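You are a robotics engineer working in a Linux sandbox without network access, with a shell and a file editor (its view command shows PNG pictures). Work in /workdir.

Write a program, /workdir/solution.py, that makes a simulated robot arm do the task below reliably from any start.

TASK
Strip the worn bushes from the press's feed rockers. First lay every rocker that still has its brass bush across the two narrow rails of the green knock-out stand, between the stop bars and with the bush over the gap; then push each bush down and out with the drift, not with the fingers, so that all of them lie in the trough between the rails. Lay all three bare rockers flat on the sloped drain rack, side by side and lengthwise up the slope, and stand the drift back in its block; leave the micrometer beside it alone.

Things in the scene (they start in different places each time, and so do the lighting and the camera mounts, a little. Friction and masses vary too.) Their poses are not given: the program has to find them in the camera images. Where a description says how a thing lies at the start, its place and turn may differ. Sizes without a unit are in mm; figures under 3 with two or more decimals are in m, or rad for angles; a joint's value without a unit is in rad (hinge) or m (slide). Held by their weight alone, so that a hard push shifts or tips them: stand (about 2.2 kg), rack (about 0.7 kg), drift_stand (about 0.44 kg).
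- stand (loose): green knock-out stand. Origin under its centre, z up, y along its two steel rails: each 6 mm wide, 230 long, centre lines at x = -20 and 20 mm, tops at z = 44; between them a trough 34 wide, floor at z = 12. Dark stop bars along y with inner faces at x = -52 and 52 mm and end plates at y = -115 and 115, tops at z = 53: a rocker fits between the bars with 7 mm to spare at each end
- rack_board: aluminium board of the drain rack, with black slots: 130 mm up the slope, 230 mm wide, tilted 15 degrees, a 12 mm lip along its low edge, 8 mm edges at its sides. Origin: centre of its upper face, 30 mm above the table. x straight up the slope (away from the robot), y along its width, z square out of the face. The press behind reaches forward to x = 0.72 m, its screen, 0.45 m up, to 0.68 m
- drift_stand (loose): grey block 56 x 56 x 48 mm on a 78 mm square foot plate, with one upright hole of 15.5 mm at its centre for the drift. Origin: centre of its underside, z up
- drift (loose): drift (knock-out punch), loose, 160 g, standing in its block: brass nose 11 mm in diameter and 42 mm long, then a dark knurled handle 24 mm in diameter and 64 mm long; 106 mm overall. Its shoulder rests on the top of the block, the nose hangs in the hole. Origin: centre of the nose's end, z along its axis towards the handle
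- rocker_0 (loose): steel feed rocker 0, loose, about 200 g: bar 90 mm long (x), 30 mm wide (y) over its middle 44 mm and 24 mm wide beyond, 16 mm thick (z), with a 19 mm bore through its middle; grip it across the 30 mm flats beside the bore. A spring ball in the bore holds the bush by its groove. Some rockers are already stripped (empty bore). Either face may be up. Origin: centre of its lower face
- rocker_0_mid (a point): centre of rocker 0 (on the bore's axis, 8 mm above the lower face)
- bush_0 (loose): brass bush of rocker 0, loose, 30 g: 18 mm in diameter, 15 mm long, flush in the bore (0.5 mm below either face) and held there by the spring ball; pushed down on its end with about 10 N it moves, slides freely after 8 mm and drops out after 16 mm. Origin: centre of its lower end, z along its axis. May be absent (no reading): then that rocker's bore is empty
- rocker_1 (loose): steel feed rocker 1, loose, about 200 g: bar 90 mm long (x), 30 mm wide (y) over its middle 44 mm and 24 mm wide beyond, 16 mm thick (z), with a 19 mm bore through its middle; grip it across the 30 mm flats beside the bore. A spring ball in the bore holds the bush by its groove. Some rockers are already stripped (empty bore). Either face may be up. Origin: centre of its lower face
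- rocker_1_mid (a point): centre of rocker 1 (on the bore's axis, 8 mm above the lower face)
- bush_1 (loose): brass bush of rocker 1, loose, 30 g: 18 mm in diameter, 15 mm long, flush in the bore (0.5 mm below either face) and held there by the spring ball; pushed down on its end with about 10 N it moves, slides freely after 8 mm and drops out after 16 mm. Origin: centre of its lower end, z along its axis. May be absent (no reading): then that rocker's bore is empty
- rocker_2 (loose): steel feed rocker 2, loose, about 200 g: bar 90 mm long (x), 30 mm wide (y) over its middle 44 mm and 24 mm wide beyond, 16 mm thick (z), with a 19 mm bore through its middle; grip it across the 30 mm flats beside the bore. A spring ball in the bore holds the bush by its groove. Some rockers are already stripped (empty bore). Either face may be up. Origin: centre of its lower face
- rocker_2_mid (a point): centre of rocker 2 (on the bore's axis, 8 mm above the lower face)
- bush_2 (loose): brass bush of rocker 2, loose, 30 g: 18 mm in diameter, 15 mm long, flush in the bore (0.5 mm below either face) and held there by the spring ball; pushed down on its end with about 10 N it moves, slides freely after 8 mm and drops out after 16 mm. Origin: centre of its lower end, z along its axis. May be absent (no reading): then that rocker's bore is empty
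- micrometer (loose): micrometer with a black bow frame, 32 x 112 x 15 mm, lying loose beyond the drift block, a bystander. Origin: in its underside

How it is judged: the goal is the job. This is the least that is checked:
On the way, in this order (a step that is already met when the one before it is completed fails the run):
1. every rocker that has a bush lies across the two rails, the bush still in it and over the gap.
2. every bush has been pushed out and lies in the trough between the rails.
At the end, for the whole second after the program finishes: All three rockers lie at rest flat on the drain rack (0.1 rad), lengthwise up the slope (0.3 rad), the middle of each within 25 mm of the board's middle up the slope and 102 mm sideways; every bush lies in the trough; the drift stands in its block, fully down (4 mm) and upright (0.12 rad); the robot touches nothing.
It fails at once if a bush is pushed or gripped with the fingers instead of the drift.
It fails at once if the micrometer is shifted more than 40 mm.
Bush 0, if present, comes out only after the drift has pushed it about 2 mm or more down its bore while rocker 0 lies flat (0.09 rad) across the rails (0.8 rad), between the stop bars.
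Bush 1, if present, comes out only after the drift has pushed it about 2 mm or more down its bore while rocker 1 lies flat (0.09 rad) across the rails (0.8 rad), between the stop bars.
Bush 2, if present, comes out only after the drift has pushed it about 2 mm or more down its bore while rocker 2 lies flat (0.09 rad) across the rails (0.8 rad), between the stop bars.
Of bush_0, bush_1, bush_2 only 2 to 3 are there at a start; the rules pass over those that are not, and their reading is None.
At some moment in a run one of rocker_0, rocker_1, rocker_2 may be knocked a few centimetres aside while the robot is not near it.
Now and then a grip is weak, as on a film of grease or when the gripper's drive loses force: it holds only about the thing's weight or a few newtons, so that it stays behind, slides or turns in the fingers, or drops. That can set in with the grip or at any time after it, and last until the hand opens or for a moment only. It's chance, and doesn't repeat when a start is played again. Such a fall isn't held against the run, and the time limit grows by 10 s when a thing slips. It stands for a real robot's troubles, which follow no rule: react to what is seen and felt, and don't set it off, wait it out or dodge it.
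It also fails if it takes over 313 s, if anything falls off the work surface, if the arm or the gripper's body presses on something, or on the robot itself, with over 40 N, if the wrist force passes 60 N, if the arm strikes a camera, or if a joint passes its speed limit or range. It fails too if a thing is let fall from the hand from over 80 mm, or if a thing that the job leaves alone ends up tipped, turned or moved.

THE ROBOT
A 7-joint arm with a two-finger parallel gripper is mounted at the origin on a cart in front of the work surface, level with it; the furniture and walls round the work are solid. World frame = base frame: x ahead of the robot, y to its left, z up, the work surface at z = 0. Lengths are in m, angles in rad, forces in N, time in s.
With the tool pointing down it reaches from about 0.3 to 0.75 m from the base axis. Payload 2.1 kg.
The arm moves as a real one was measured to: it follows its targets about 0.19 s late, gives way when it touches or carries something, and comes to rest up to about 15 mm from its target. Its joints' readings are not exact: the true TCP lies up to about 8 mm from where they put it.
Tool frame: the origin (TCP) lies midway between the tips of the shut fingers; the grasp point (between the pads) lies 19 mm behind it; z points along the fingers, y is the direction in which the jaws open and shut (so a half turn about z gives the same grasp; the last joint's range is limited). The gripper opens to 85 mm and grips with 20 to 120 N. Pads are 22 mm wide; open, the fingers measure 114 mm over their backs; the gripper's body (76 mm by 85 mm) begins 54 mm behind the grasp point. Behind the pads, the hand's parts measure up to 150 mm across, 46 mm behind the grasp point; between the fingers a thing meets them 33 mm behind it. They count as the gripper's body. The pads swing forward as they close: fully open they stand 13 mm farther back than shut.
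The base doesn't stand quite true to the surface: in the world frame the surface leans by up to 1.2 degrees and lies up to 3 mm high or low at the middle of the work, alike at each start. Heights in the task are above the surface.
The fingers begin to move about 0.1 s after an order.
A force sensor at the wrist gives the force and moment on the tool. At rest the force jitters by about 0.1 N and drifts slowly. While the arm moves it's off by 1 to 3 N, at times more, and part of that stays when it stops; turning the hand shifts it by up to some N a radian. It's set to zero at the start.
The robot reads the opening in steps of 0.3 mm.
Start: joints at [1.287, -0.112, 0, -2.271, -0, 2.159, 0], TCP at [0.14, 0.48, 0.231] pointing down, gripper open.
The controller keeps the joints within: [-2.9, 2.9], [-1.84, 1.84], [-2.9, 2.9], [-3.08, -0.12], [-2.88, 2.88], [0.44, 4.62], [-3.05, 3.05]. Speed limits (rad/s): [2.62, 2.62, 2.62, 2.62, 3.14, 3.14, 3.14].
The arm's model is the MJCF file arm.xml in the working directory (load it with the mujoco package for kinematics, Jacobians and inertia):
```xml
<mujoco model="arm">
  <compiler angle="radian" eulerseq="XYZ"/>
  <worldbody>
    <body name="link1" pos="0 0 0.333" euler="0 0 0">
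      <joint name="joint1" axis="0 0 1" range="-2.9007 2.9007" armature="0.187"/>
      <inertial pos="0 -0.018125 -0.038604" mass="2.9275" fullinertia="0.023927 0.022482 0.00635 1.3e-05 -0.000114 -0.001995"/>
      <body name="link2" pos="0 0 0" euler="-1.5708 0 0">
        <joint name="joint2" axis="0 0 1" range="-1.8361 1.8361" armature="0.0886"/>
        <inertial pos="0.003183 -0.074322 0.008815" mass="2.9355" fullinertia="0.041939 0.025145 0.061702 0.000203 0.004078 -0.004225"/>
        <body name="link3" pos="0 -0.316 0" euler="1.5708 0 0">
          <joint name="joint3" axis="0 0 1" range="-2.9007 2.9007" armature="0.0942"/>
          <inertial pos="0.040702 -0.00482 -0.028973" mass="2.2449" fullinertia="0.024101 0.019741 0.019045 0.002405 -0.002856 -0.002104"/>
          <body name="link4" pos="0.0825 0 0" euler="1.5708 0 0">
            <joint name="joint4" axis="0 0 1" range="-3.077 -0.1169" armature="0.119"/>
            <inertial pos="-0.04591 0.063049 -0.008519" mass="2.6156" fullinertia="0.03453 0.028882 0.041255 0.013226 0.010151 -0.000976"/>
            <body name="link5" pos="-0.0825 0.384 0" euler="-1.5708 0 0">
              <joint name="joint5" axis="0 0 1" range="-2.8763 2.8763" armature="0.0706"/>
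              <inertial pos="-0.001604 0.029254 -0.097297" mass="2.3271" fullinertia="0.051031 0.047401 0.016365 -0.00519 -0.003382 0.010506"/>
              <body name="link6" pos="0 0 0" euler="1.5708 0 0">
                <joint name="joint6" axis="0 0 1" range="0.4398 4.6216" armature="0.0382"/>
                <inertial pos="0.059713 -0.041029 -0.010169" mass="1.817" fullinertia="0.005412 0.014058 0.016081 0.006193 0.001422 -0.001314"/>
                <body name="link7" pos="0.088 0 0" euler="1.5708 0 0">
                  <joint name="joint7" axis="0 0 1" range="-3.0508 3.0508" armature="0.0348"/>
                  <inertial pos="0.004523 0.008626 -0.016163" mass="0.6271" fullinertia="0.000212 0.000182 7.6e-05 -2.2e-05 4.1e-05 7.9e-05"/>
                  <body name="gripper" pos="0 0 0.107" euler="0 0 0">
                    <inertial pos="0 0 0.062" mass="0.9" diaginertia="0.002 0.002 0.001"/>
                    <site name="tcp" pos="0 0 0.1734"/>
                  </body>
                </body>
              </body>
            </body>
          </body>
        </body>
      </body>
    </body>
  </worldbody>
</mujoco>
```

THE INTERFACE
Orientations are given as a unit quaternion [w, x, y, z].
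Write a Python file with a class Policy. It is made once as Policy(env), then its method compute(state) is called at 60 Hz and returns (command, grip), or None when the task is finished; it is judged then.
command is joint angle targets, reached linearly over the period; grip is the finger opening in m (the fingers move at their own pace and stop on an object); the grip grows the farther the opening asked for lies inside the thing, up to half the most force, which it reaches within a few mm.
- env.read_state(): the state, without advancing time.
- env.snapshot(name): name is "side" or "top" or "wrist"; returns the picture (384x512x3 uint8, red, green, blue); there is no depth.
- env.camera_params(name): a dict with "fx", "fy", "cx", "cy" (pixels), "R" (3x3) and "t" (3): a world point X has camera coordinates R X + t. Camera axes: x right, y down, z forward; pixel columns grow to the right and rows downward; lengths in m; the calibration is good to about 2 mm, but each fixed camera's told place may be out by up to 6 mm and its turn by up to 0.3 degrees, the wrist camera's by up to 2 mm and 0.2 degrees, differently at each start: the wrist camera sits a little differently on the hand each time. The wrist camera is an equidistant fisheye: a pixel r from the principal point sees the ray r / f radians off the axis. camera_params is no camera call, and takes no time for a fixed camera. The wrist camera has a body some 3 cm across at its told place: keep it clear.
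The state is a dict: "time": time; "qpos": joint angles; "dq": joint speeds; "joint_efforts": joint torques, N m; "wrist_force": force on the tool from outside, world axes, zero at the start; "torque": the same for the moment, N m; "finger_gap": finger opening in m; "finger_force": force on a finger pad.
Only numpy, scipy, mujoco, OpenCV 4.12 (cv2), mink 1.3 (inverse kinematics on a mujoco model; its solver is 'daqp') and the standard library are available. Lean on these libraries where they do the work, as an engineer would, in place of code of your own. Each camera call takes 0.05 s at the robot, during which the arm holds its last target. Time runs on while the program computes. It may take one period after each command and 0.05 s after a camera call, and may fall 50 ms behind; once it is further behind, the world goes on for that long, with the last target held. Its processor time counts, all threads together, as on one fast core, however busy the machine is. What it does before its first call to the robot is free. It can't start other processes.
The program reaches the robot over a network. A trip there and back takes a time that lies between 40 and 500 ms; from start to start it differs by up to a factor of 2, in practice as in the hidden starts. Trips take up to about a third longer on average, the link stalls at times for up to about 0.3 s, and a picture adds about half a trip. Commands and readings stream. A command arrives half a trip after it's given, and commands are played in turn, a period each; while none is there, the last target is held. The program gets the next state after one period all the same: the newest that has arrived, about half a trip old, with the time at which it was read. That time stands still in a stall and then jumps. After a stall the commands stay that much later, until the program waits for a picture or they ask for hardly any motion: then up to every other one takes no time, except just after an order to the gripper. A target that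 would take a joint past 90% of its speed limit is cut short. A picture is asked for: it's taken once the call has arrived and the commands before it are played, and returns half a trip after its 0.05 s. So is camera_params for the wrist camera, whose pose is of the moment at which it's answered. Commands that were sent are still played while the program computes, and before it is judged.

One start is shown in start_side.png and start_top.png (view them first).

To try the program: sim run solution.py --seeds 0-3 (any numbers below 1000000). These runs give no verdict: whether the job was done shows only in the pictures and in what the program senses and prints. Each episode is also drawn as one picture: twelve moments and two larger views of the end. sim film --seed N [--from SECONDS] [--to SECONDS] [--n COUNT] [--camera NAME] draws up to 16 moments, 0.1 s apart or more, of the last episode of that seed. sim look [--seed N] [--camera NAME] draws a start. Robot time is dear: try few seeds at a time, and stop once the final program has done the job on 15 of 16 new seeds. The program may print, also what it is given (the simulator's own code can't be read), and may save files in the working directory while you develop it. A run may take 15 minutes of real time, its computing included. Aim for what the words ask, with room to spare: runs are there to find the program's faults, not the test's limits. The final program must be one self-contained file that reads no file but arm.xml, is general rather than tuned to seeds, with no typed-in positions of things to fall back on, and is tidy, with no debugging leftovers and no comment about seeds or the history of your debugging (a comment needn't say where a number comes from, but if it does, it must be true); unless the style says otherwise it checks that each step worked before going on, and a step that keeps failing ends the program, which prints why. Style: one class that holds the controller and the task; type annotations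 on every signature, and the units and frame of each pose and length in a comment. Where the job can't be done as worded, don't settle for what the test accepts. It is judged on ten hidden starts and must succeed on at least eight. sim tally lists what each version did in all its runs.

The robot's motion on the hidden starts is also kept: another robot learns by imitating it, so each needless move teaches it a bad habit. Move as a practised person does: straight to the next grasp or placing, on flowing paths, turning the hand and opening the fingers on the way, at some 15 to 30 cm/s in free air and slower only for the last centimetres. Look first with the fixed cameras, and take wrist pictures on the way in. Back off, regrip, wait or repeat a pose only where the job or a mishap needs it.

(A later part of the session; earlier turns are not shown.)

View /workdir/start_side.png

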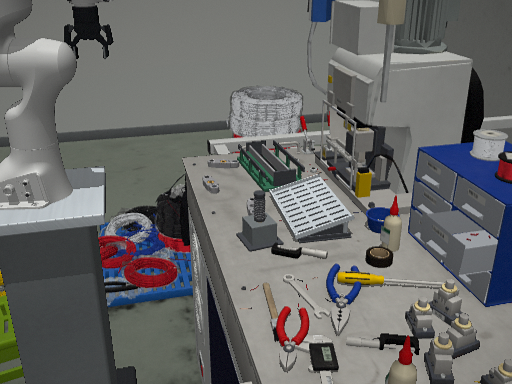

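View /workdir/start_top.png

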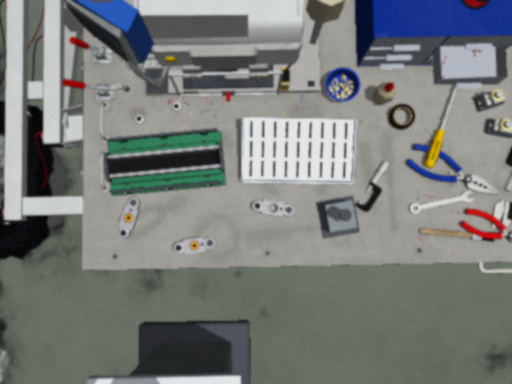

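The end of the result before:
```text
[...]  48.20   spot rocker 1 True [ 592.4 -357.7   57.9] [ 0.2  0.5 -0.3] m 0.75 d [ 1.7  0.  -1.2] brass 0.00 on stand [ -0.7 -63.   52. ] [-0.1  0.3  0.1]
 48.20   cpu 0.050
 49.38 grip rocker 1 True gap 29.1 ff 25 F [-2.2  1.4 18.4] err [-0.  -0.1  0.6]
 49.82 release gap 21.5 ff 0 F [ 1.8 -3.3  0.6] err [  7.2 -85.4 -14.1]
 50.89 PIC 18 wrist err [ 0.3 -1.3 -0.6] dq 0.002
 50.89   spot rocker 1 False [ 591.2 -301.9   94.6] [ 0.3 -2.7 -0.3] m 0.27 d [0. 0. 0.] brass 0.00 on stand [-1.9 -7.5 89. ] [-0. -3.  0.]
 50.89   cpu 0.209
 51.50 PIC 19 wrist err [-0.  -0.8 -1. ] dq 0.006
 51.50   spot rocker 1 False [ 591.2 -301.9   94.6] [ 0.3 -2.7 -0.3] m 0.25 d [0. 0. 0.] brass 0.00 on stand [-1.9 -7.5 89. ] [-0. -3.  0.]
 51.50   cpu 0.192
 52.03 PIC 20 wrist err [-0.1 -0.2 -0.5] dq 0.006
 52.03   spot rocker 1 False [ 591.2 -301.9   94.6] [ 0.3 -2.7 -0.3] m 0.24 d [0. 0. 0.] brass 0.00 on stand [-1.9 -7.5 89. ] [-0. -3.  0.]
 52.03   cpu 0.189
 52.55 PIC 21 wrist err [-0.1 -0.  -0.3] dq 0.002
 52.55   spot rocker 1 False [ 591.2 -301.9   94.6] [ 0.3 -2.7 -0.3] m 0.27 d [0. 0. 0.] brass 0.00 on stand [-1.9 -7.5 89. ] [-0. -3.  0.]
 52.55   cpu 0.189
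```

View /workdir/pics/film_6_0.png

```bash
cd /workdir; cat > dev/pics.py <<'E'
import sys,pickle; sys.path.insert(0,'dev')
from run import *
D=pickle.load(open(f'data/run{sys.argv[1]}.pkl','rb')); P=Base(None); ims=[]
ids=[int(x) for x in sys.argv[2].split(',')]; k=float(sys.argv[3]) if len(sys.argv)>3 else 1.5
crop=[int(x) for x in sys.argv[4].split(',')] if len(sys.argv)>4 else [0,0,512,384]
for i in ids:
    p=D['P'][i]; v=View(**p['view']); im=cv2.resize(p['im'],None,fx=k,fy=k,interpolation=cv2.INTER_CUBIC)
    for j,ed,T,m in D['F']:
        if j==i and m>float(os.environ.get('M',.4)):
            for u,r in zip(P.project(v,P.apply(T,ed[:,:3])),ed): cv2.circle(im,(int((u[0]+.5)*k),int((u[1]+.5)*k)),1,[(255,0,0),(255,0,255),(0,0,255),(0,200,255)][int(r[6])],-1)
    im=im[int(crop[1]*k):int(crop[3]*k),int(crop[0]*k):int(crop[2]*k)].copy()
    cv2.putText(im,str(i),(5,20),0,.7,(255,255,0),2); ims.append(im)
n=max(1,1600//ims[0].shape[1])
while len(ims)%n: ims.append(ims[0]*0)
cv2.imwrite('m.png',np.vstack([np.hstack(ims[i:i+n]) for i in range(0,len(ims),n)])[...,::-1])
E
cat > dev/tr.py <<'E'
import sys,pickle,numpy as np
np.set_printoptions(suppress=True,precision=1,linewidth=220,floatmode='fixed',sign=' ')
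D=pickle.load(open(f'data/run{sys.argv[1]}.pkl','rb')); a,b=float(sys.argv[2]),float(sys.argv[3]); n=int(sys.argv[4]) if len(sys.argv)>4 else 3
for x in D['L'][::n]:
    s=x['st']
    if a<=s['time']<=b: print(f"{s['time']:.2f}",x['goal'][:3]*1e3,x['hand'][:3,3]*1e3,'F',s['wrist_force'],f"gap {s['finger_gap']*1e3:.1f} ask {x['grip']*1e3:.0f} ff {s['finger_force']:.1f} br {x['br']:.1f} cpu {x['cpu']*1e3:.1f}")
E
python dev/pics.py 1715 2,6,9,11,12,17,18,8; python dev/tr.py 1715 3 5.2; echo; python dev/tr.py 1715 21.2 22.6; echo;  python dev/tr.py 1715 25 26.3; echo; python dev/tr.py 1715 27.5 30; echo; python dev/tr.py 1715 49 50
```

View /workdir/m.png

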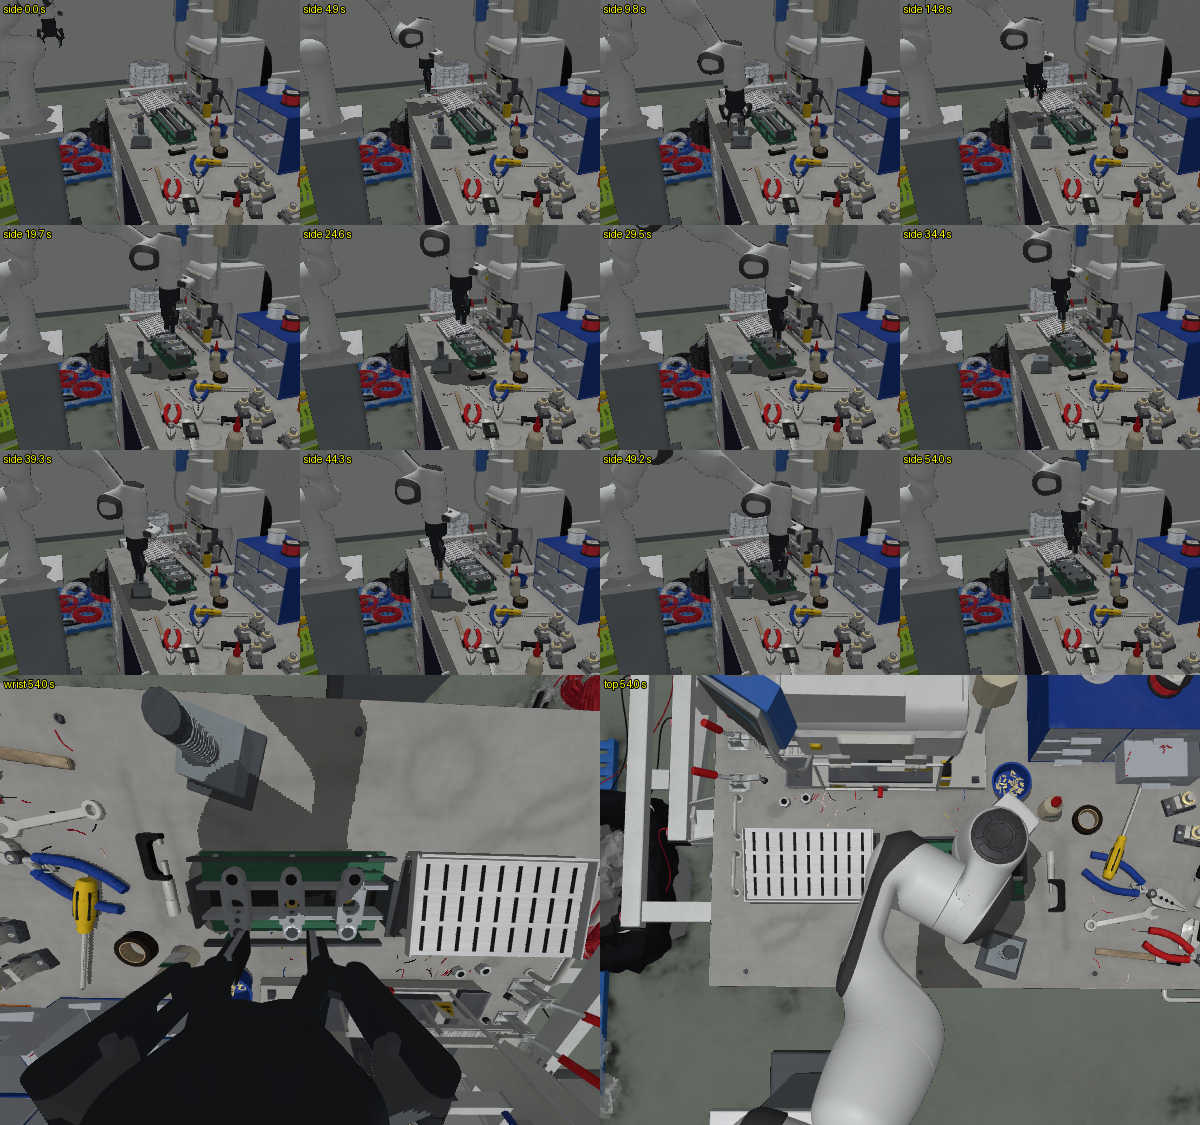

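```text
3.01 [ 483.7   71.0   79.8] [ 484.2   71.8   80.1] F [ 0.8 -1.0  0.2] gap 46.1 ask 46 ff 0.0 br 0.0 cpu 2.6
3.06 [ 483.7   70.9   78.8] [ 484.2   71.8   80.1] F [ 0.9 -1.0 -0.2] gap 46.1 ask 46 ff 0.0 br 0.0 cpu 0.0
3.10 [ 483.7   70.7   76.2] [ 484.2   71.8   80.1] F [ 1.0 -0.7 -0.1] gap 46.1 ask 46 ff 0.0 br 0.0 cpu 0.7
3.16 [ 483.7   70.4   71.5] [ 484.2   71.8   80.0] F [ 0.9 -0.9 -0.1] gap 46.1 ask 46 ff 0.0 br 0.0 cpu 2.7
3.21 [ 483.7   70.0   65.1] [ 484.1   71.8   79.6] F [ 0.9 -1.1  0.5] gap 46.1 ask 46 ff 0.0 br 0.0 cpu 0.0
3.26 [ 483.7   69.5   57.6] [ 484.1   71.7   78.1] F [ 1.1 -0.8  1.3] gap 46.1 ask 46 ff 0.0 br 0.0 cpu 0.0
3.31 [ 483.7   69.0   49.8] [ 484.0   71.5   74.7] F [ 1.2 -1.3  1.1] gap 46.1 ask 46 ff 0.0 br 0.0 cpu 0.0
3.36 [ 483.7   68.5   42.4] [ 483.8   71.2   69.2] F [ 0.6 -1.5  0.9] gap 46.1 ask 46 ff 0.0 br 0.0 cpu 1.6
3.41 [ 483.8   68.1   35.8] [ 483.6   70.7   62.1] F [ 0.1 -1.1  0.7] gap 46.1 ask 46 ff 0.0 br 0.0 cpu 0.5
3.44 [ 483.8   67.8   30.4] [ 483.5   70.3   56.7] F [ 0.5 -1.0  0.7] gap 46.1 ask 46 ff 0.0 br 0.0 cpu 0.0
3.49 [ 483.8   67.7   26.2] [ 483.3   69.8   48.6] F [ 0.7 -0.5 -0.6] gap 46.1 ask 46 ff 0.0 br 0.0 cpu 2.2
3.55 [ 483.8   67.6   22.9] [ 483.1   69.2   39.7] F [ 0.8 -1.4 -1.2] gap 46.1 ask 46 ff 0.0 br 0.0 cpu 1.5
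3.61 [ 483.8   67.6   20.0] [ 483.0   68.7   32.3] F [ 0.7 -1.0 -1.9] gap 46.1 ask 46 ff 0.0 br 0.0 cpu 1.1
3.67 [ 483.8   67.6   17.1] [ 482.9   68.4   26.8] F [ 0.4 -1.1 -0.9] gap 46.1 ask 46 ff 0.0 br 0.0 cpu 0.0
3.71 [ 483.8   67.6   14.4] [ 482.9   68.2   24.0] F [ 0.6 -1.3 -0.6] gap 46.1 ask 46 ff 0.0 br 0.0 cpu 0.4
3.75 [ 483.8   67.6   11.9] [ 483.0   68.2   21.7] F [ 0.7 -0.9 -0.6] gap 46.1 ask 46 ff 0.0 br 0.0 cpu 0.0
3.81 [ 483.8   67.6    9.9] [ 483.3   68.2   18.9] F [ 0.9 -1.3 -0.2] gap 46.1 ask 46 ff 0.0 br 0.0 cpu 0.7
3.86 [ 483.8   67.6    8.7] [ 483.6   68.2   16.4] F [ 0.8 -1.2  0.1] gap 46.1 ask 46 ff 0.0 br 0.0 cpu 0.0
3.91 [ 483.8   67.6    8.2] [ 483.8   68.2   14.0] F [ 1.1 -0.9 -0.4] gap 46.1 ask 46 ff 0.0 br 0.0 cpu 2.2
3.96 [ 483.8   67.6    8.1] [ 483.9   68.2   11.9] F [ 0.6 -0.8 -0.4] gap 46.1 ask 46 ff 0.0 br 0.0 cpu 0.8
4.01 [ 483.8   67.6    8.1] [ 484.0   68.1   10.3] F [ 0.7 -0.6 -0.5] gap 46.1 ask 46 ff 0.0 br 0.0 cpu 0.4
4.05 [ 483.8   67.6    8.1] [ 484.1   68.1    9.5] F [ 0.7 -0.8 -0.4] gap 46.1 ask 20 ff 0.0 br 0.0 cpu 0.4
4.11 [ 483.8   67.6    8.1] [ 484.2   68.1    9.1] F [ 0.7 -0.7 -0.1] gap 46.1 ask 20 ff 0.0 br 0.0 cpu 1.0
4.16 [ 483.8   67.6    8.1] [ 484.2   68.0    9.1] F [ 0.7 -1.0  0.0] gap 46.1 ask 20 ff 0.0 br 0.0 cpu 0.5
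4.20 [ 483.8   67.6    8.1] [ 484.3   68.0    9.2] F [ 0.7 -0.7  0.1] gap 46.1 ask 20 ff 0.0 br 0.0 cpu 0.0
4.26 [ 483.8   67.6    8.1] [ 484.3   68.0    9.2] F [ 0.9 -0.8 -0.1] gap 40.0 ask 20 ff 0.0 br 0.0 cpu 0.0
4.31 [ 483.8   67.6    8.1] [ 484.3   68.0    9.2] F [ 0.8 -0.8 -0.2] gap 32.9 ask 20 ff 0.0 br 0.0 cpu 0.0
4.35 [ 483.8   67.6    8.1] [ 484.7   68.0    9.6] F [ 0.9 -1.2 -1.0] gap 28.1 ask 20 ff 61.6 br 1.0 cpu 0.3
4.41 [ 483.8   67.6    8.8] [ 485.3   68.0    9.8] F [ 1.1 -0.7 -1.9] gap 28.1 ask 20 ff 61.5 br 2.1 cpu 0.0
4.45 [ 483.8   67.6   11.3] [ 485.1   68.0    9.5] F [ 0.1 -0.9 -0.4] gap 28.1 ask 20 ff 61.7 br 2.1 cpu 0.0
4.51 [ 483.8   67.6   16.9] [ 485.2   68.0    9.5] F [ 0.6 -1.0  0.7] gap 28.1 ask 20 ff 61.8 br 2.1 cpu 0.0
4.56 [ 483.8   67.6   25.9] [ 485.3   68.0    9.6] F [ 0.8 -0.8 -1.3] gap 28.1 ask 20 ff 61.7 br 2.1 cpu 2.5
4.61 [ 483.9   67.6   37.6] [ 485.6   68.1   10.2] F [ 0.8 -0.8 -3.8] gap 28.1 ask 20 ff 61.5 br 2.1 cpu 0.0
4.65 [ 484.0   67.3   50.5] [ 485.7   68.1   12.2] F [ 0.9 -1.1 -5.2] gap 28.1 ask 20 ff 61.4 br 2.1 cpu 0.7
4.71 [ 484.6   65.6   62.3] [ 485.4   68.0   18.9] F [ 0.5 -1.5 -4.9] gap 28.1 ask 20 ff 61.4 br 2.1 cpu 0.0
4.75 [ 486.2   61.3   71.5] [ 485.3   68.0   26.8] F [ 0.4 -1.8 -4.5] gap 28.1 ask 20 ff 61.4 br 2.1 cpu 0.9
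4.81 [ 489.0   53.7   77.6] [ 485.3   67.9   41.0] F [ 0.4 -1.4 -3.3] gap 28.1 ask 20 ff 61.4 br 2.1 cpu 0.0
4.84 [ 492.9   43.1   80.7] [ 485.5   67.7   49.8] F [ 0.7 -0.4 -1.9] gap 28.1 ask 20 ff 61.4 br 2.1 cpu 1.0
4.91 [ 497.5   30.8   82.1] [ 486.2   64.9   65.6] F [ 0.5  1.0 -0.3] gap 28.1 ask 20 ff 61.5 br 2.1 cpu 1.0
4.96 [ 502.2   17.8   82.9] [ 487.9   59.5   74.2] F [-0.3  1.5  0.1] gap 28.1 ask 20 ff 61.5 br 2.1 cpu 0.0
5.01 [ 507.0    4.8   83.7] [ 490.8   50.7   79.4] F [ 0.5  0.8 -0.4] gap 28.1 ask 20 ff 61.5 br 2.1 cpu 0.0
5.05 [511.8  -8.2  84.4] [ 494.1   41.1   81.6] F [ 0.5  0.1 -1.8] gap 28.1 ask 20 ff 61.4 br 2.1 cpu 1.5
5.09 [516.6 -21.2  85.2] [ 497.6   30.3   82.8] F [ 0.0 -0.4 -2.9] gap 28.1 ask 20 ff 61.4 br 2.1 cpu 1.2
5.16 [521.4 -34.2  86.0] [ 503.6   12.3   83.7] F [-0.6 -1.7 -3.6] gap 28.1 ask 20 ff 61.4 br 2.1 cpu 1.3

21.23 [ 439.7 -374.3   70.7] [ 441.0 -373.3   73.1] F [ 1.1 -0.9 -0.1] gap 46.1 ask 46 ff 0.0 br 0.0 cpu 1.4
21.27 [ 439.7 -374.3   70.7] [ 441.0 -373.4   72.5] F [ 0.8 -0.6 -0.1] gap 46.1 ask 14 ff 0.0 br 0.0 cpu 1.9
21.32 [ 439.7 -374.3   70.7] [ 441.0 -373.5   72.3] F [ 0.6 -0.5 -0.2] gap 46.1 ask 14 ff 0.0 br 0.0 cpu 0.0
21.38 [ 439.7 -374.3   70.7] [ 440.9 -373.7   72.3] F [ 0.7 -0.7  0.5] gap 46.1 ask 14 ff 0.0 br 0.0 cpu 2.3
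21.43 [ 439.7 -374.3   70.7] [ 440.9 -373.8   72.3] F [ 0.9 -0.5  0.3] gap 46.1 ask 14 ff 0.0 br 0.0 cpu 3.0
21.48 [ 439.7 -374.3   70.7] [ 440.8 -373.8   72.3] F [ 0.7 -0.6  0.1] gap 41.3 ask 14 ff 0.0 br 0.0 cpu 0.0
21.52 [ 439.7 -374.3   70.7] [ 440.7 -373.9   72.2] F [ 0.7 -0.4  0.0] gap 33.9 ask 14 ff 0.0 br 0.0 cpu 0.0
21.57 [ 439.7 -374.3   70.7] [ 440.7 -373.9   72.1] F [ 0.7  0.8  0.9] gap 26.5 ask 14 ff 0.6 br 0.0 cpu 1.8
21.62 [ 439.7 -374.3   70.7] [ 440.9 -374.1   72.3] F [ 1.1 -1.0 -0.0] gap 22.5 ask 14 ff 58.7 br 1.0 cpu 0.4
21.68 [ 439.7 -374.3   71.3] [ 440.9 -374.2   72.2] F [ 0.4 -0.2  1.0] gap 22.5 ask 14 ff 58.9 br 1.6 cpu 0.0
21.73 [ 439.7 -374.3   73.8] [ 440.9 -374.2   72.3] F [ 0.6 -0.1  1.7] gap 22.5 ask 14 ff 58.9 br 1.6 cpu 0.0
21.77 [ 439.7 -374.3   79.4] [ 440.9 -374.2   72.2] F [ 0.6 -0.1  2.0] gap 22.5 ask 14 ff 58.9 br 1.6 cpu 0.0
21.82 [ 439.7 -374.3   88.3] [ 440.9 -374.3   72.3] F [ 0.8 -0.2  1.0] gap 22.5 ask 14 ff 58.9 br 1.6 cpu 0.0
21.88 [ 439.7 -374.3   99.8] [ 441.1 -374.4   73.0] F [ 1.0 -0.8 -2.0] gap 23.6 ask 14 ff 14.5 br 1.6 cpu 1.3
21.93 [ 440.1 -374.3  112.5] [ 441.1 -374.4   75.1] F [ 0.9 -0.5 -2.6] gap 23.6 ask 14 ff 9.7 br 1.6 cpu 0.0
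21.96 [ 441.9 -374.4  124.2] [ 441.1 -374.4   78.5] F [ 0.7 -0.2 -3.7] gap 23.6 ask 14 ff 8.9 br 1.6 cpu 2.2
22.02 [ 446.4 -374.5  133.3] [ 441.1 -374.5   88.6] F [ 0.9 -0.2 -3.1] gap 23.6 ask 14 ff 6.8 br 1.6 cpu 2.1
22.06 [ 454.5 -374.8  139.3] [ 441.2 -374.7   98.5] F [ 0.6 -0.9 -1.7] gap 23.6 ask 14 ff 5.0 br 1.6 cpu 0.0
22.12 [ 465.7 -375.2  142.3] [ 441.7 -375.0  114.3] F [ 0.5 -0.8 -0.0] gap 23.3 ask 14 ff 3.8 br 1.6 cpu 2.7
22.15 [ 478.8 -375.6  143.7] [ 442.6 -375.4  123.1] F [-0.6 -0.7  0.7] gap 19.1 ask 14 ff 0.0 br 1.6 cpu 0.0
22.15 [ 492.5 -376.1  144.4] [ 442.6 -375.4  123.1] F [-0.6 -0.7  0.7] gap 19.1 ask 14 ff 0.0 br 1.6 cpu 0.0
22.15 [ 506.3 -376.6  145.2] [ 442.6 -375.4  123.1] F [-0.6 -0.7  0.7] gap 19.1 ask 14 ff 0.0 br 1.6 cpu 0.0
22.15 [ 520.1 -377.0  145.9] [ 442.6 -375.4  123.1] F [-0.6 -0.7  0.7] gap 19.1 ask 14 ff 0.0 br 1.6 cpu 1.9
22.38 [ 533.8 -377.5  146.6] [ 481.3 -376.7  148.1] F [ 1.8  0.0  1.9] gap 14.0 ask 46 ff 0.0 br 0.6 cpu 0.9
22.41 [ 546.9 -377.9  147.3] [ 488.2 -376.4  146.3] F [ 2.2 -0.9  1.1] gap 14.0 ask 46 ff 0.0 br 0.0 cpu 0.8
22.48 [ 558.1 -378.3  147.9] [ 498.2 -375.7  140.3] F [ 1.8 -0.6 -0.1] gap 14.0 ask 46 ff 0.0 br 0.0 cpu 0.0
22.52 [ 566.2 -378.6  148.3] [ 503.2 -375.5  135.5] F [ 0.8 -0.1 -1.4] gap 14.0 ask 46 ff 0.0 br 0.0 cpu 1.2
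22.57 [ 570.7 -378.8  148.5] [ 507.3 -376.0  133.1] F [ 0.0 -0.5 -1.6] gap 14.0 ask 46 ff 0.0 br 0.0 cpu 0.9

25.01 [ 443.3 -373.6   85.3] [ 480.2 -376.2  135.2] F [ 0.5 -1.6 -0.0] gap 46.1 ask 46 ff 0.0 br 0.0 cpu 0.4
25.05 [ 441.3 -373.4   81.1] [ 475.9 -376.1  129.6] F [ 0.9 -0.8 -0.2] gap 46.1 ask 46 ff 0.0 br 0.0 cpu 0.7
25.12 [ 440.4 -373.4   77.7] [ 469.0 -375.9  120.8] F [ 0.8 -1.0 -0.3] gap 46.1 ask 46 ff 0.0 br 0.0 cpu 0.7
25.17 [ 440.2 -373.4   75.0] [ 463.8 -375.7  114.2] F [ 0.9 -1.2  0.1] gap 46.1 ask 46 ff 0.0 br 0.0 cpu 2.0
25.22 [ 440.1 -373.4   72.9] [ 458.4 -375.6  107.6] F [ 1.3 -1.5  0.6] gap 46.1 ask 46 ff 0.0 br 0.0 cpu 0.0
25.27 [ 440.1 -373.4   71.5] [ 452.9 -375.4  101.1] F [ 1.0 -1.7  0.0] gap 46.1 ask 46 ff 0.0 br 0.0 cpu 0.8
25.31 [ 440.1 -373.4   70.8] [ 448.4 -375.2   95.9] F [ 0.6 -0.9  0.2] gap 46.1 ask 46 ff 0.0 br 0.0 cpu 1.5
25.37 [ 440.1 -373.4   70.6] [ 442.5 -374.9   89.0] F [ 0.1 -1.0  0.2] gap 46.1 ask 46 ff 0.0 br 0.0 cpu 1.6
25.41 [ 440.1 -373.4   70.5] [ 439.2 -374.8   84.7] F [-0.0 -0.2 -0.6] gap 46.1 ask 46 ff 0.0 br 0.0 cpu 0.8
25.46 [ 440.1 -373.4   70.5] [ 436.3 -374.7   80.4] F [-0.3 -0.6 -0.7] gap 46.1 ask 14 ff 0.0 br 0.0 cpu 0.0
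25.51 [ 440.1 -373.4   70.5] [ 434.8 -374.8   76.9] F [ 0.4 -1.2 -0.2] gap 46.1 ask 14 ff 0.0 br 0.0 cpu 1.7
25.57 [ 440.1 -373.4   70.5] [ 434.0 -374.8   73.6] F [ 0.8 -1.2 -0.5] gap 46.1 ask 14 ff 0.0 br 0.0 cpu 2.3
25.62 [ 440.1 -373.4   70.5] [ 433.6 -374.7   71.4] F [ 1.0 -1.1 -0.3] gap 46.1 ask 14 ff 0.0 br 0.0 cpu 0.7
25.65 [ 440.1 -373.4   70.5] [ 433.4 -374.5   70.2] F [ 0.8 -0.8 -0.3] gap 46.1 ask 14 ff 0.0 br 0.0 cpu 0.6
25.71 [ 440.1 -373.4   70.5] [ 433.1 -374.3   68.7] F [ 0.4 -0.7 -0.0] gap 46.1 ask 14 ff 0.0 br 0.0 cpu 0.0
25.77 [ 440.1 -373.4   70.5] [ 432.9 -374.1   67.9] F [ 0.7 -0.7  0.5] gap 46.1 ask 14 ff 0.0 br 0.0 cpu 0.0
25.78 [ 440.1 -373.4   70.5] [ 432.9 -374.1   67.7] F [ 0.8 -0.7  0.4] gap 46.1 ask 14 ff 0.0 br 0.0 cpu 1.0
25.78 [ 440.1 -373.4   70.5] [ 432.9 -374.1   67.7] F [ 0.8 -0.7  0.4] gap 46.1 ask 14 ff 0.0 br 0.0 cpu 0.0
25.78 [ 440.1 -373.4   70.5] [ 432.9 -374.1   67.7] F [ 0.8 -0.7  0.4] gap 46.1 ask 14 ff 0.0 br 0.0 cpu 0.0
25.78 [ 440.1 -373.4   70.5] [ 432.9 -374.1   67.7] F [ 0.8 -0.7  0.4] gap 46.1 ask 14 ff 0.0 br 0.0 cpu 0.0
26.01 [ 440.1 -373.4   70.5] [ 432.7 -373.9   65.3] F [-0.1 -3.2  1.0] gap 24.1 ask 14 ff 1.9 br 0.0 cpu 0.0
26.07 [ 440.1 -373.4   70.7] [ 433.0 -374.3   65.6] F [ 1.0 -1.1 -0.5] gap 22.8 ask 14 ff 58.7 br 1.5 cpu 0.0
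26.11 [ 440.1 -373.4   71.8] [ 433.0 -374.2   65.4] F [ 0.6 -0.6  1.2] gap 22.8 ask 14 ff 59.1 br 1.6 cpu 0.0
26.17 [ 440.1 -373.4   75.2] [ 433.0 -374.3   65.4] F [ 0.6 -0.5  2.3] gap 22.8 ask 14 ff 59.1 br 1.6 cpu 0.8
26.20 [ 440.1 -373.4   81.9] [ 433.0 -374.3   65.4] F [ 0.5 -0.5  1.7] gap 22.8 ask 14 ff 59.1 br 1.6 cpu 0.6
26.27 [ 440.1 -373.4   91.8] [ 433.0 -374.3   65.4] F [ 0.6 -0.5  1.8] gap 22.8 ask 14 ff 59.1 br 1.6 cpu 0.0

27.60 [ 587.4 -380.5  143.0] [ 593.8 -376.2  146.5] F [ 0.4 -0.7 -1.4] gap 22.8 ask 14 ff 58.7 br 1.6 cpu 0.8
27.66 [ 587.3 -380.2  142.8] [ 593.7 -376.1  145.5] F [ 0.7 -0.5 -1.7] gap 22.8 ask 14 ff 58.7 br 1.6 cpu 1.3
27.69 [ 587.2 -378.9  142.0] [ 593.7 -376.1  145.0] F [ 0.6 -0.9 -2.0] gap 22.8 ask 14 ff 58.7 br 1.6 cpu 1.3
27.76 [ 586.9 -376.2  140.2] [ 593.8 -376.1  144.4] F [ 0.7 -0.7 -1.7] gap 22.8 ask 14 ff 58.7 br 1.6 cpu 0.4
27.81 [ 586.5 -371.9  137.4] [ 593.7 -376.1  144.2] F [ 0.9 -1.1 -1.7] gap 22.8 ask 14 ff 58.7 br 1.6 cpu 0.0
27.86 [ 586.0 -366.7  133.8] [ 593.6 -375.9  143.9] F [ 0.7 -1.3 -0.9] gap 22.8 ask 14 ff 58.7 br 1.6 cpu 1.5
27.89 [ 585.5 -362.0  129.9] [ 593.4 -375.4  143.3] F [ 0.9 -1.8 -0.6] gap 22.8 ask 14 ff 58.7 br 1.6 cpu 0.0
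27.96 [ 585.1 -358.7  126.4] [ 592.8 -372.7  140.2] F [ 1.0 -2.4 -0.7] gap 22.8 ask 14 ff 58.7 br 1.6 cpu 0.0
28.00 [ 585.0 -357.0  123.2] [ 592.2 -369.5  137.2] F [ 1.0 -1.6 -0.7] gap 22.8 ask 14 ff 58.7 br 1.6 cpu 0.0
28.06 [ 584.9 -356.5  120.3] [ 591.2 -364.0  132.0] F [ 1.0 -0.8 -1.1] gap 22.8 ask 14 ff 58.7 br 0.1 cpu 0.0
28.10 [ 584.9 -356.4  117.6] [ 590.6 -360.4  128.2] F [ 1.0  0.1 -1.5] gap 22.8 ask 14 ff 58.7 br -1.4 cpu 0.0
28.16 [ 584.9 -356.4  115.0] [ 590.0 -357.3  123.5] F [ 1.7 -0.0 -2.7] gap 22.8 ask 14 ff 58.7 br -2.9 cpu 0.0
28.21 [ 584.9 -356.4  112.6] [ 589.1 -356.2  120.5] F [ 0.5  0.2 -2.0] gap 22.8 ask 14 ff 58.7 br -4.4 cpu 2.3
28.24 [ 584.8 -356.5  110.5] [ 588.6 -355.8  118.8] F [ 0.1 -1.0 -1.9] gap 22.8 ask 14 ff 58.7 br -5.0 cpu 1.5
28.30 [ 584.8 -356.5  108.5] [ 587.8 -355.5  115.8] F [ 0.7 -0.4 -0.8] gap 22.8 ask 14 ff 58.7 br -5.0 cpu 0.0
28.36 [ 584.8 -356.5  106.5] [ 587.1 -355.0  112.1] F [ 0.6 -0.9 -0.1] gap 22.8 ask 14 ff 58.8 br -5.0 cpu 1.2
28.40 [ 584.8 -356.5  104.6] [ 586.7 -354.7  109.0] F [ 1.0 -0.9 -0.4] gap 22.8 ask 14 ff 58.8 br -5.0 cpu 2.5
28.42 [ 584.8 -356.5  102.7] [ 586.4 -354.6  107.7] F [ 0.4 -0.9 -0.5] gap 22.8 ask 14 ff 58.8 br -5.0 cpu 0.0
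28.42 [ 584.8 -356.5  100.7] [ 586.4 -354.6  107.7] F [ 0.4 -0.9 -0.5] gap 22.8 ask 14 ff 58.8 br -4.0 cpu 1.2
28.42 [ 584.8 -356.5   98.9] [ 586.4 -354.6  107.7] F [ 0.4 -0.9 -0.5] gap 22.8 ask 14 ff 58.8 br -2.5 cpu 0.0
28.42 [ 584.8 -356.5   97.3] [ 586.4 -354.6  107.7] F [ 0.4 -0.9 -0.5] gap 22.8 ask 14 ff 58.8 br -1.0 cpu 2.8
28.42 [ 584.8 -356.5   96.2] [ 586.4 -354.6  107.7] F [ 0.4 -0.9 -0.5] gap 22.8 ask 14 ff 58.8 br 0.5 cpu 2.1
28.69 [ 584.8 -356.5   95.6] [ 584.0 -353.1   87.7] F [ 0.9 -0.5 -2.2] gap 22.8 ask 14 ff 58.7 br 1.6 cpu 0.0
28.76 [ 584.8 -356.5   95.3] [ 584.0 -353.1   86.2] F [ 0.7 -0.6 -1.9] gap 22.8 ask 14 ff 58.7 br 1.6 cpu 1.4
28.81 [ 584.8 -356.5   95.3] [ 584.0 -353.1   86.0] F [ 0.8 -0.5 -1.7] gap 22.8 ask 14 ff 58.7 br 1.6 cpu 0.0
28.86 [ 584.8 -356.5   95.3] [ 584.1 -353.2   86.1] F [ 0.7 -0.6 -1.3] gap 22.8 ask 14 ff 58.7 br 1.6 cpu 1.0
28.91 [ 584.8 -356.5   95.5] [ 584.3 -353.3   86.1] F [ 0.6 -0.5 -1.5] gap 22.8 ask 14 ff 58.7 br 1.6 cpu 0.0
28.96 [ 584.8 -356.5   96.5] [ 584.6 -353.4   86.1] F [ 0.6 -0.6 -1.5] gap 22.8 ask 14 ff 58.7 br 1.6 cpu 1.3
29.01 [ 584.8 -356.5   99.0] [ 585.1 -353.7   86.3] F [ 0.9 -0.7 -1.3] gap 22.8 ask 14 ff 58.7 br 1.6 cpu 1.7
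29.06 [ 584.8 -356.5  103.5] [ 585.8 -354.1   86.5] F [ 0.6 -0.6 -1.4] gap 22.8 ask 14 ff 58.7 br 1.6 cpu 0.9
29.11 [ 584.8 -356.5  109.9] [ 586.5 -354.6   87.0] F [ 0.7 -0.9 -1.8] gap 22.8 ask 14 ff 58.7 br 1.6 cpu 0.0
29.16 [ 584.9 -356.1  117.8] [ 587.1 -354.9   87.6] F [ 1.1 -1.2 -1.5] gap 22.8 ask 14 ff 58.7 br 1.6 cpu 0.0
29.21 [ 584.9 -354.3  126.0] [ 587.5 -355.2   88.4] F [ 0.7 -1.2 -1.5] gap 22.8 ask 14 ff 58.7 br 1.6 cpu 2.7
29.26 [ 585.1 -349.7  132.9] [ 587.8 -355.3   89.1] F [ 0.7 -0.9 -1.5] gap 22.8 ask 14 ff 58.7 br 1.6 cpu 0.0
29.31 [ 585.3 -342.0  137.6] [ 587.9 -355.4   89.6] F [ 0.6 -0.9 -1.7] gap 22.8 ask 14 ff 58.7 br 1.6 cpu 1.8
29.36 [ 585.5 -332.7  140.1] [ 588.2 -355.6   90.5] F [ 0.6 -1.0 -2.5] gap 22.8 ask 14 ff 58.7 br 1.6 cpu 0.0
29.41 [ 585.7 -324.2  140.8] [ 588.4 -355.7   92.8] F [ 0.3 -1.2 -3.0] gap 22.8 ask 14 ff 58.7 br 1.6 cpu 0.7
29.47 [ 585.8 -318.5  141.0] [ 588.4 -355.8   98.3] F [ 0.6 -0.4 -3.4] gap 22.8 ask 14 ff 58.7 br 1.6 cpu 1.5
29.51 [ 585.9 -315.9  141.0] [ 588.6 -355.9  104.1] F [-0.2 -0.2 -3.5] gap 22.8 ask 14 ff 58.7 br 1.6 cpu 0.6
29.56 [ 585.9 -315.3  141.0] [ 588.6 -355.9  112.8] F [ 0.9 -0.6 -3.2] gap 22.8 ask 14 ff 58.7 br 1.6 cpu 0.0
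29.61 [ 585.9 -315.2  141.0] [ 588.8 -355.5  122.6] F [ 0.7 -1.3 -2.1] gap 22.8 ask 14 ff 58.7 br 1.6 cpu 0.7

49.03 [ 592.4 -357.7   53.4] [ 592.1 -357.7   56.0] F [ 1.2 -1.0  0.0] gap 46.1 ask 46 ff 0.0 br 0.0 cpu 1.8
49.08 [ 592.4 -357.7   53.4] [ 592.2 -357.7   54.8] F [ 0.8 -1.2 -0.1] gap 46.1 ask 20 ff 0.0 br 0.0 cpu 1.2
49.12 [ 592.4 -357.7   53.4] [ 592.2 -357.7   54.3] F [ 0.7 -0.9  0.1] gap 46.1 ask 20 ff 0.0 br 0.0 cpu 1.1
49.18 [ 592.4 -357.7   53.4] [ 592.2 -357.8   54.1] F [ 0.4 -0.8  0.1] gap 46.1 ask 20 ff 0.0 br 0.0 cpu 2.6
49.23 [ 592.4 -357.7   53.4] [ 592.2 -357.8   54.1] F [ 0.5 -0.7  0.3] gap 46.1 ask 20 ff 0.0 br 0.0 cpu 0.0
49.28 [ 592.4 -357.7   53.4] [ 592.3 -357.8   54.1] F [ 0.5 -0.9  0.2] gap 43.5 ask 20 ff 0.0 br 0.0 cpu 0.0
49.33 [ 592.4 -357.7   53.4] [ 592.3 -357.8   54.1] F [ 0.6 -0.8  0.1] gap 36.6 ask 20 ff 0.0 br 0.0 cpu 0.0
49.38 [ 592.4 -357.7   53.5] [ 592.3 -357.7   54.1] F [-2.2  1.4 18.4] gap 29.1 ask 20 ff 25.2 br 0.5 cpu 3.5
49.42 [ 592.4 -357.7   53.8] [ 592.7 -358.1   54.7] F [ 1.0 -1.0 -0.8] gap 28.1 ask 20 ff 61.3 br 2.0 cpu 0.8
49.48 [ 592.4 -357.7   55.6] [ 592.6 -358.0   54.4] F [-0.1 -0.4  0.4] gap 28.1 ask 20 ff 61.6 br 2.1 cpu 1.1
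49.52 [ 592.3 -357.5   60.0] [ 592.7 -358.0   54.4] F [ 0.2 -0.6  0.9] gap 28.1 ask 20 ff 61.6 br 2.1 cpu 3.5
49.59 [ 592.3 -356.4   67.0] [ 592.7 -358.0   54.5] F [ 0.6 -0.6  0.8] gap 28.1 ask 20 ff 61.7 br 2.1 cpu 3.3
49.63 [ 592.0 -352.8   74.7] [ 592.8 -358.1   54.7] F [ 0.2 -0.6 -2.9] gap 29.1 ask 20 ff 28.2 br 2.1 cpu 2.6
49.68 [ 591.6 -345.9   81.1] [ 593.0 -358.2   56.2] F [ 0.7 -0.6 -2.7] gap 29.7 ask 20 ff 8.2 br 2.1 cpu 0.0
49.73 [ 590.9 -335.6   84.9] [ 593.1 -358.1   60.7] F [ 0.7 -2.1 -1.9] gap 29.7 ask 20 ff 6.2 br 2.1 cpu 2.7
49.78 [ 590.1 -322.8   86.4] [ 593.6 -357.2   68.2] F [ 1.2 -2.5 -1.1] gap 26.8 ask 20 ff 0.0 br 2.1 cpu 0.0
49.83 [ 589.2 -309.1   87.0] [ 593.9 -353.6   76.9] F [ 1.6 -3.5  1.0] gap 20.4 ask 46 ff 0.0 br 1.1 cpu 0.4
49.88 [ 588.4 -295.9   87.4] [ 593.0 -345.6   84.0] F [ 1.1 -3.1  1.8] gap 20.1 ask 46 ff 0.0 br 0.0 cpu 0.0
49.93 [ 587.6 -284.7   87.7] [ 592.7 -334.5   88.5] F [ 1.3 -1.8  1.2] gap 19.9 ask 46 ff 0.0 br 0.0 cpu 0.0
49.98 [ 587.1 -276.5   87.9] [ 592.4 -323.5   90.2] F [ 1.0 -1.8  0.8] gap 19.9 ask 46 ff 0.0 br 0.0 cpu 0.0
```

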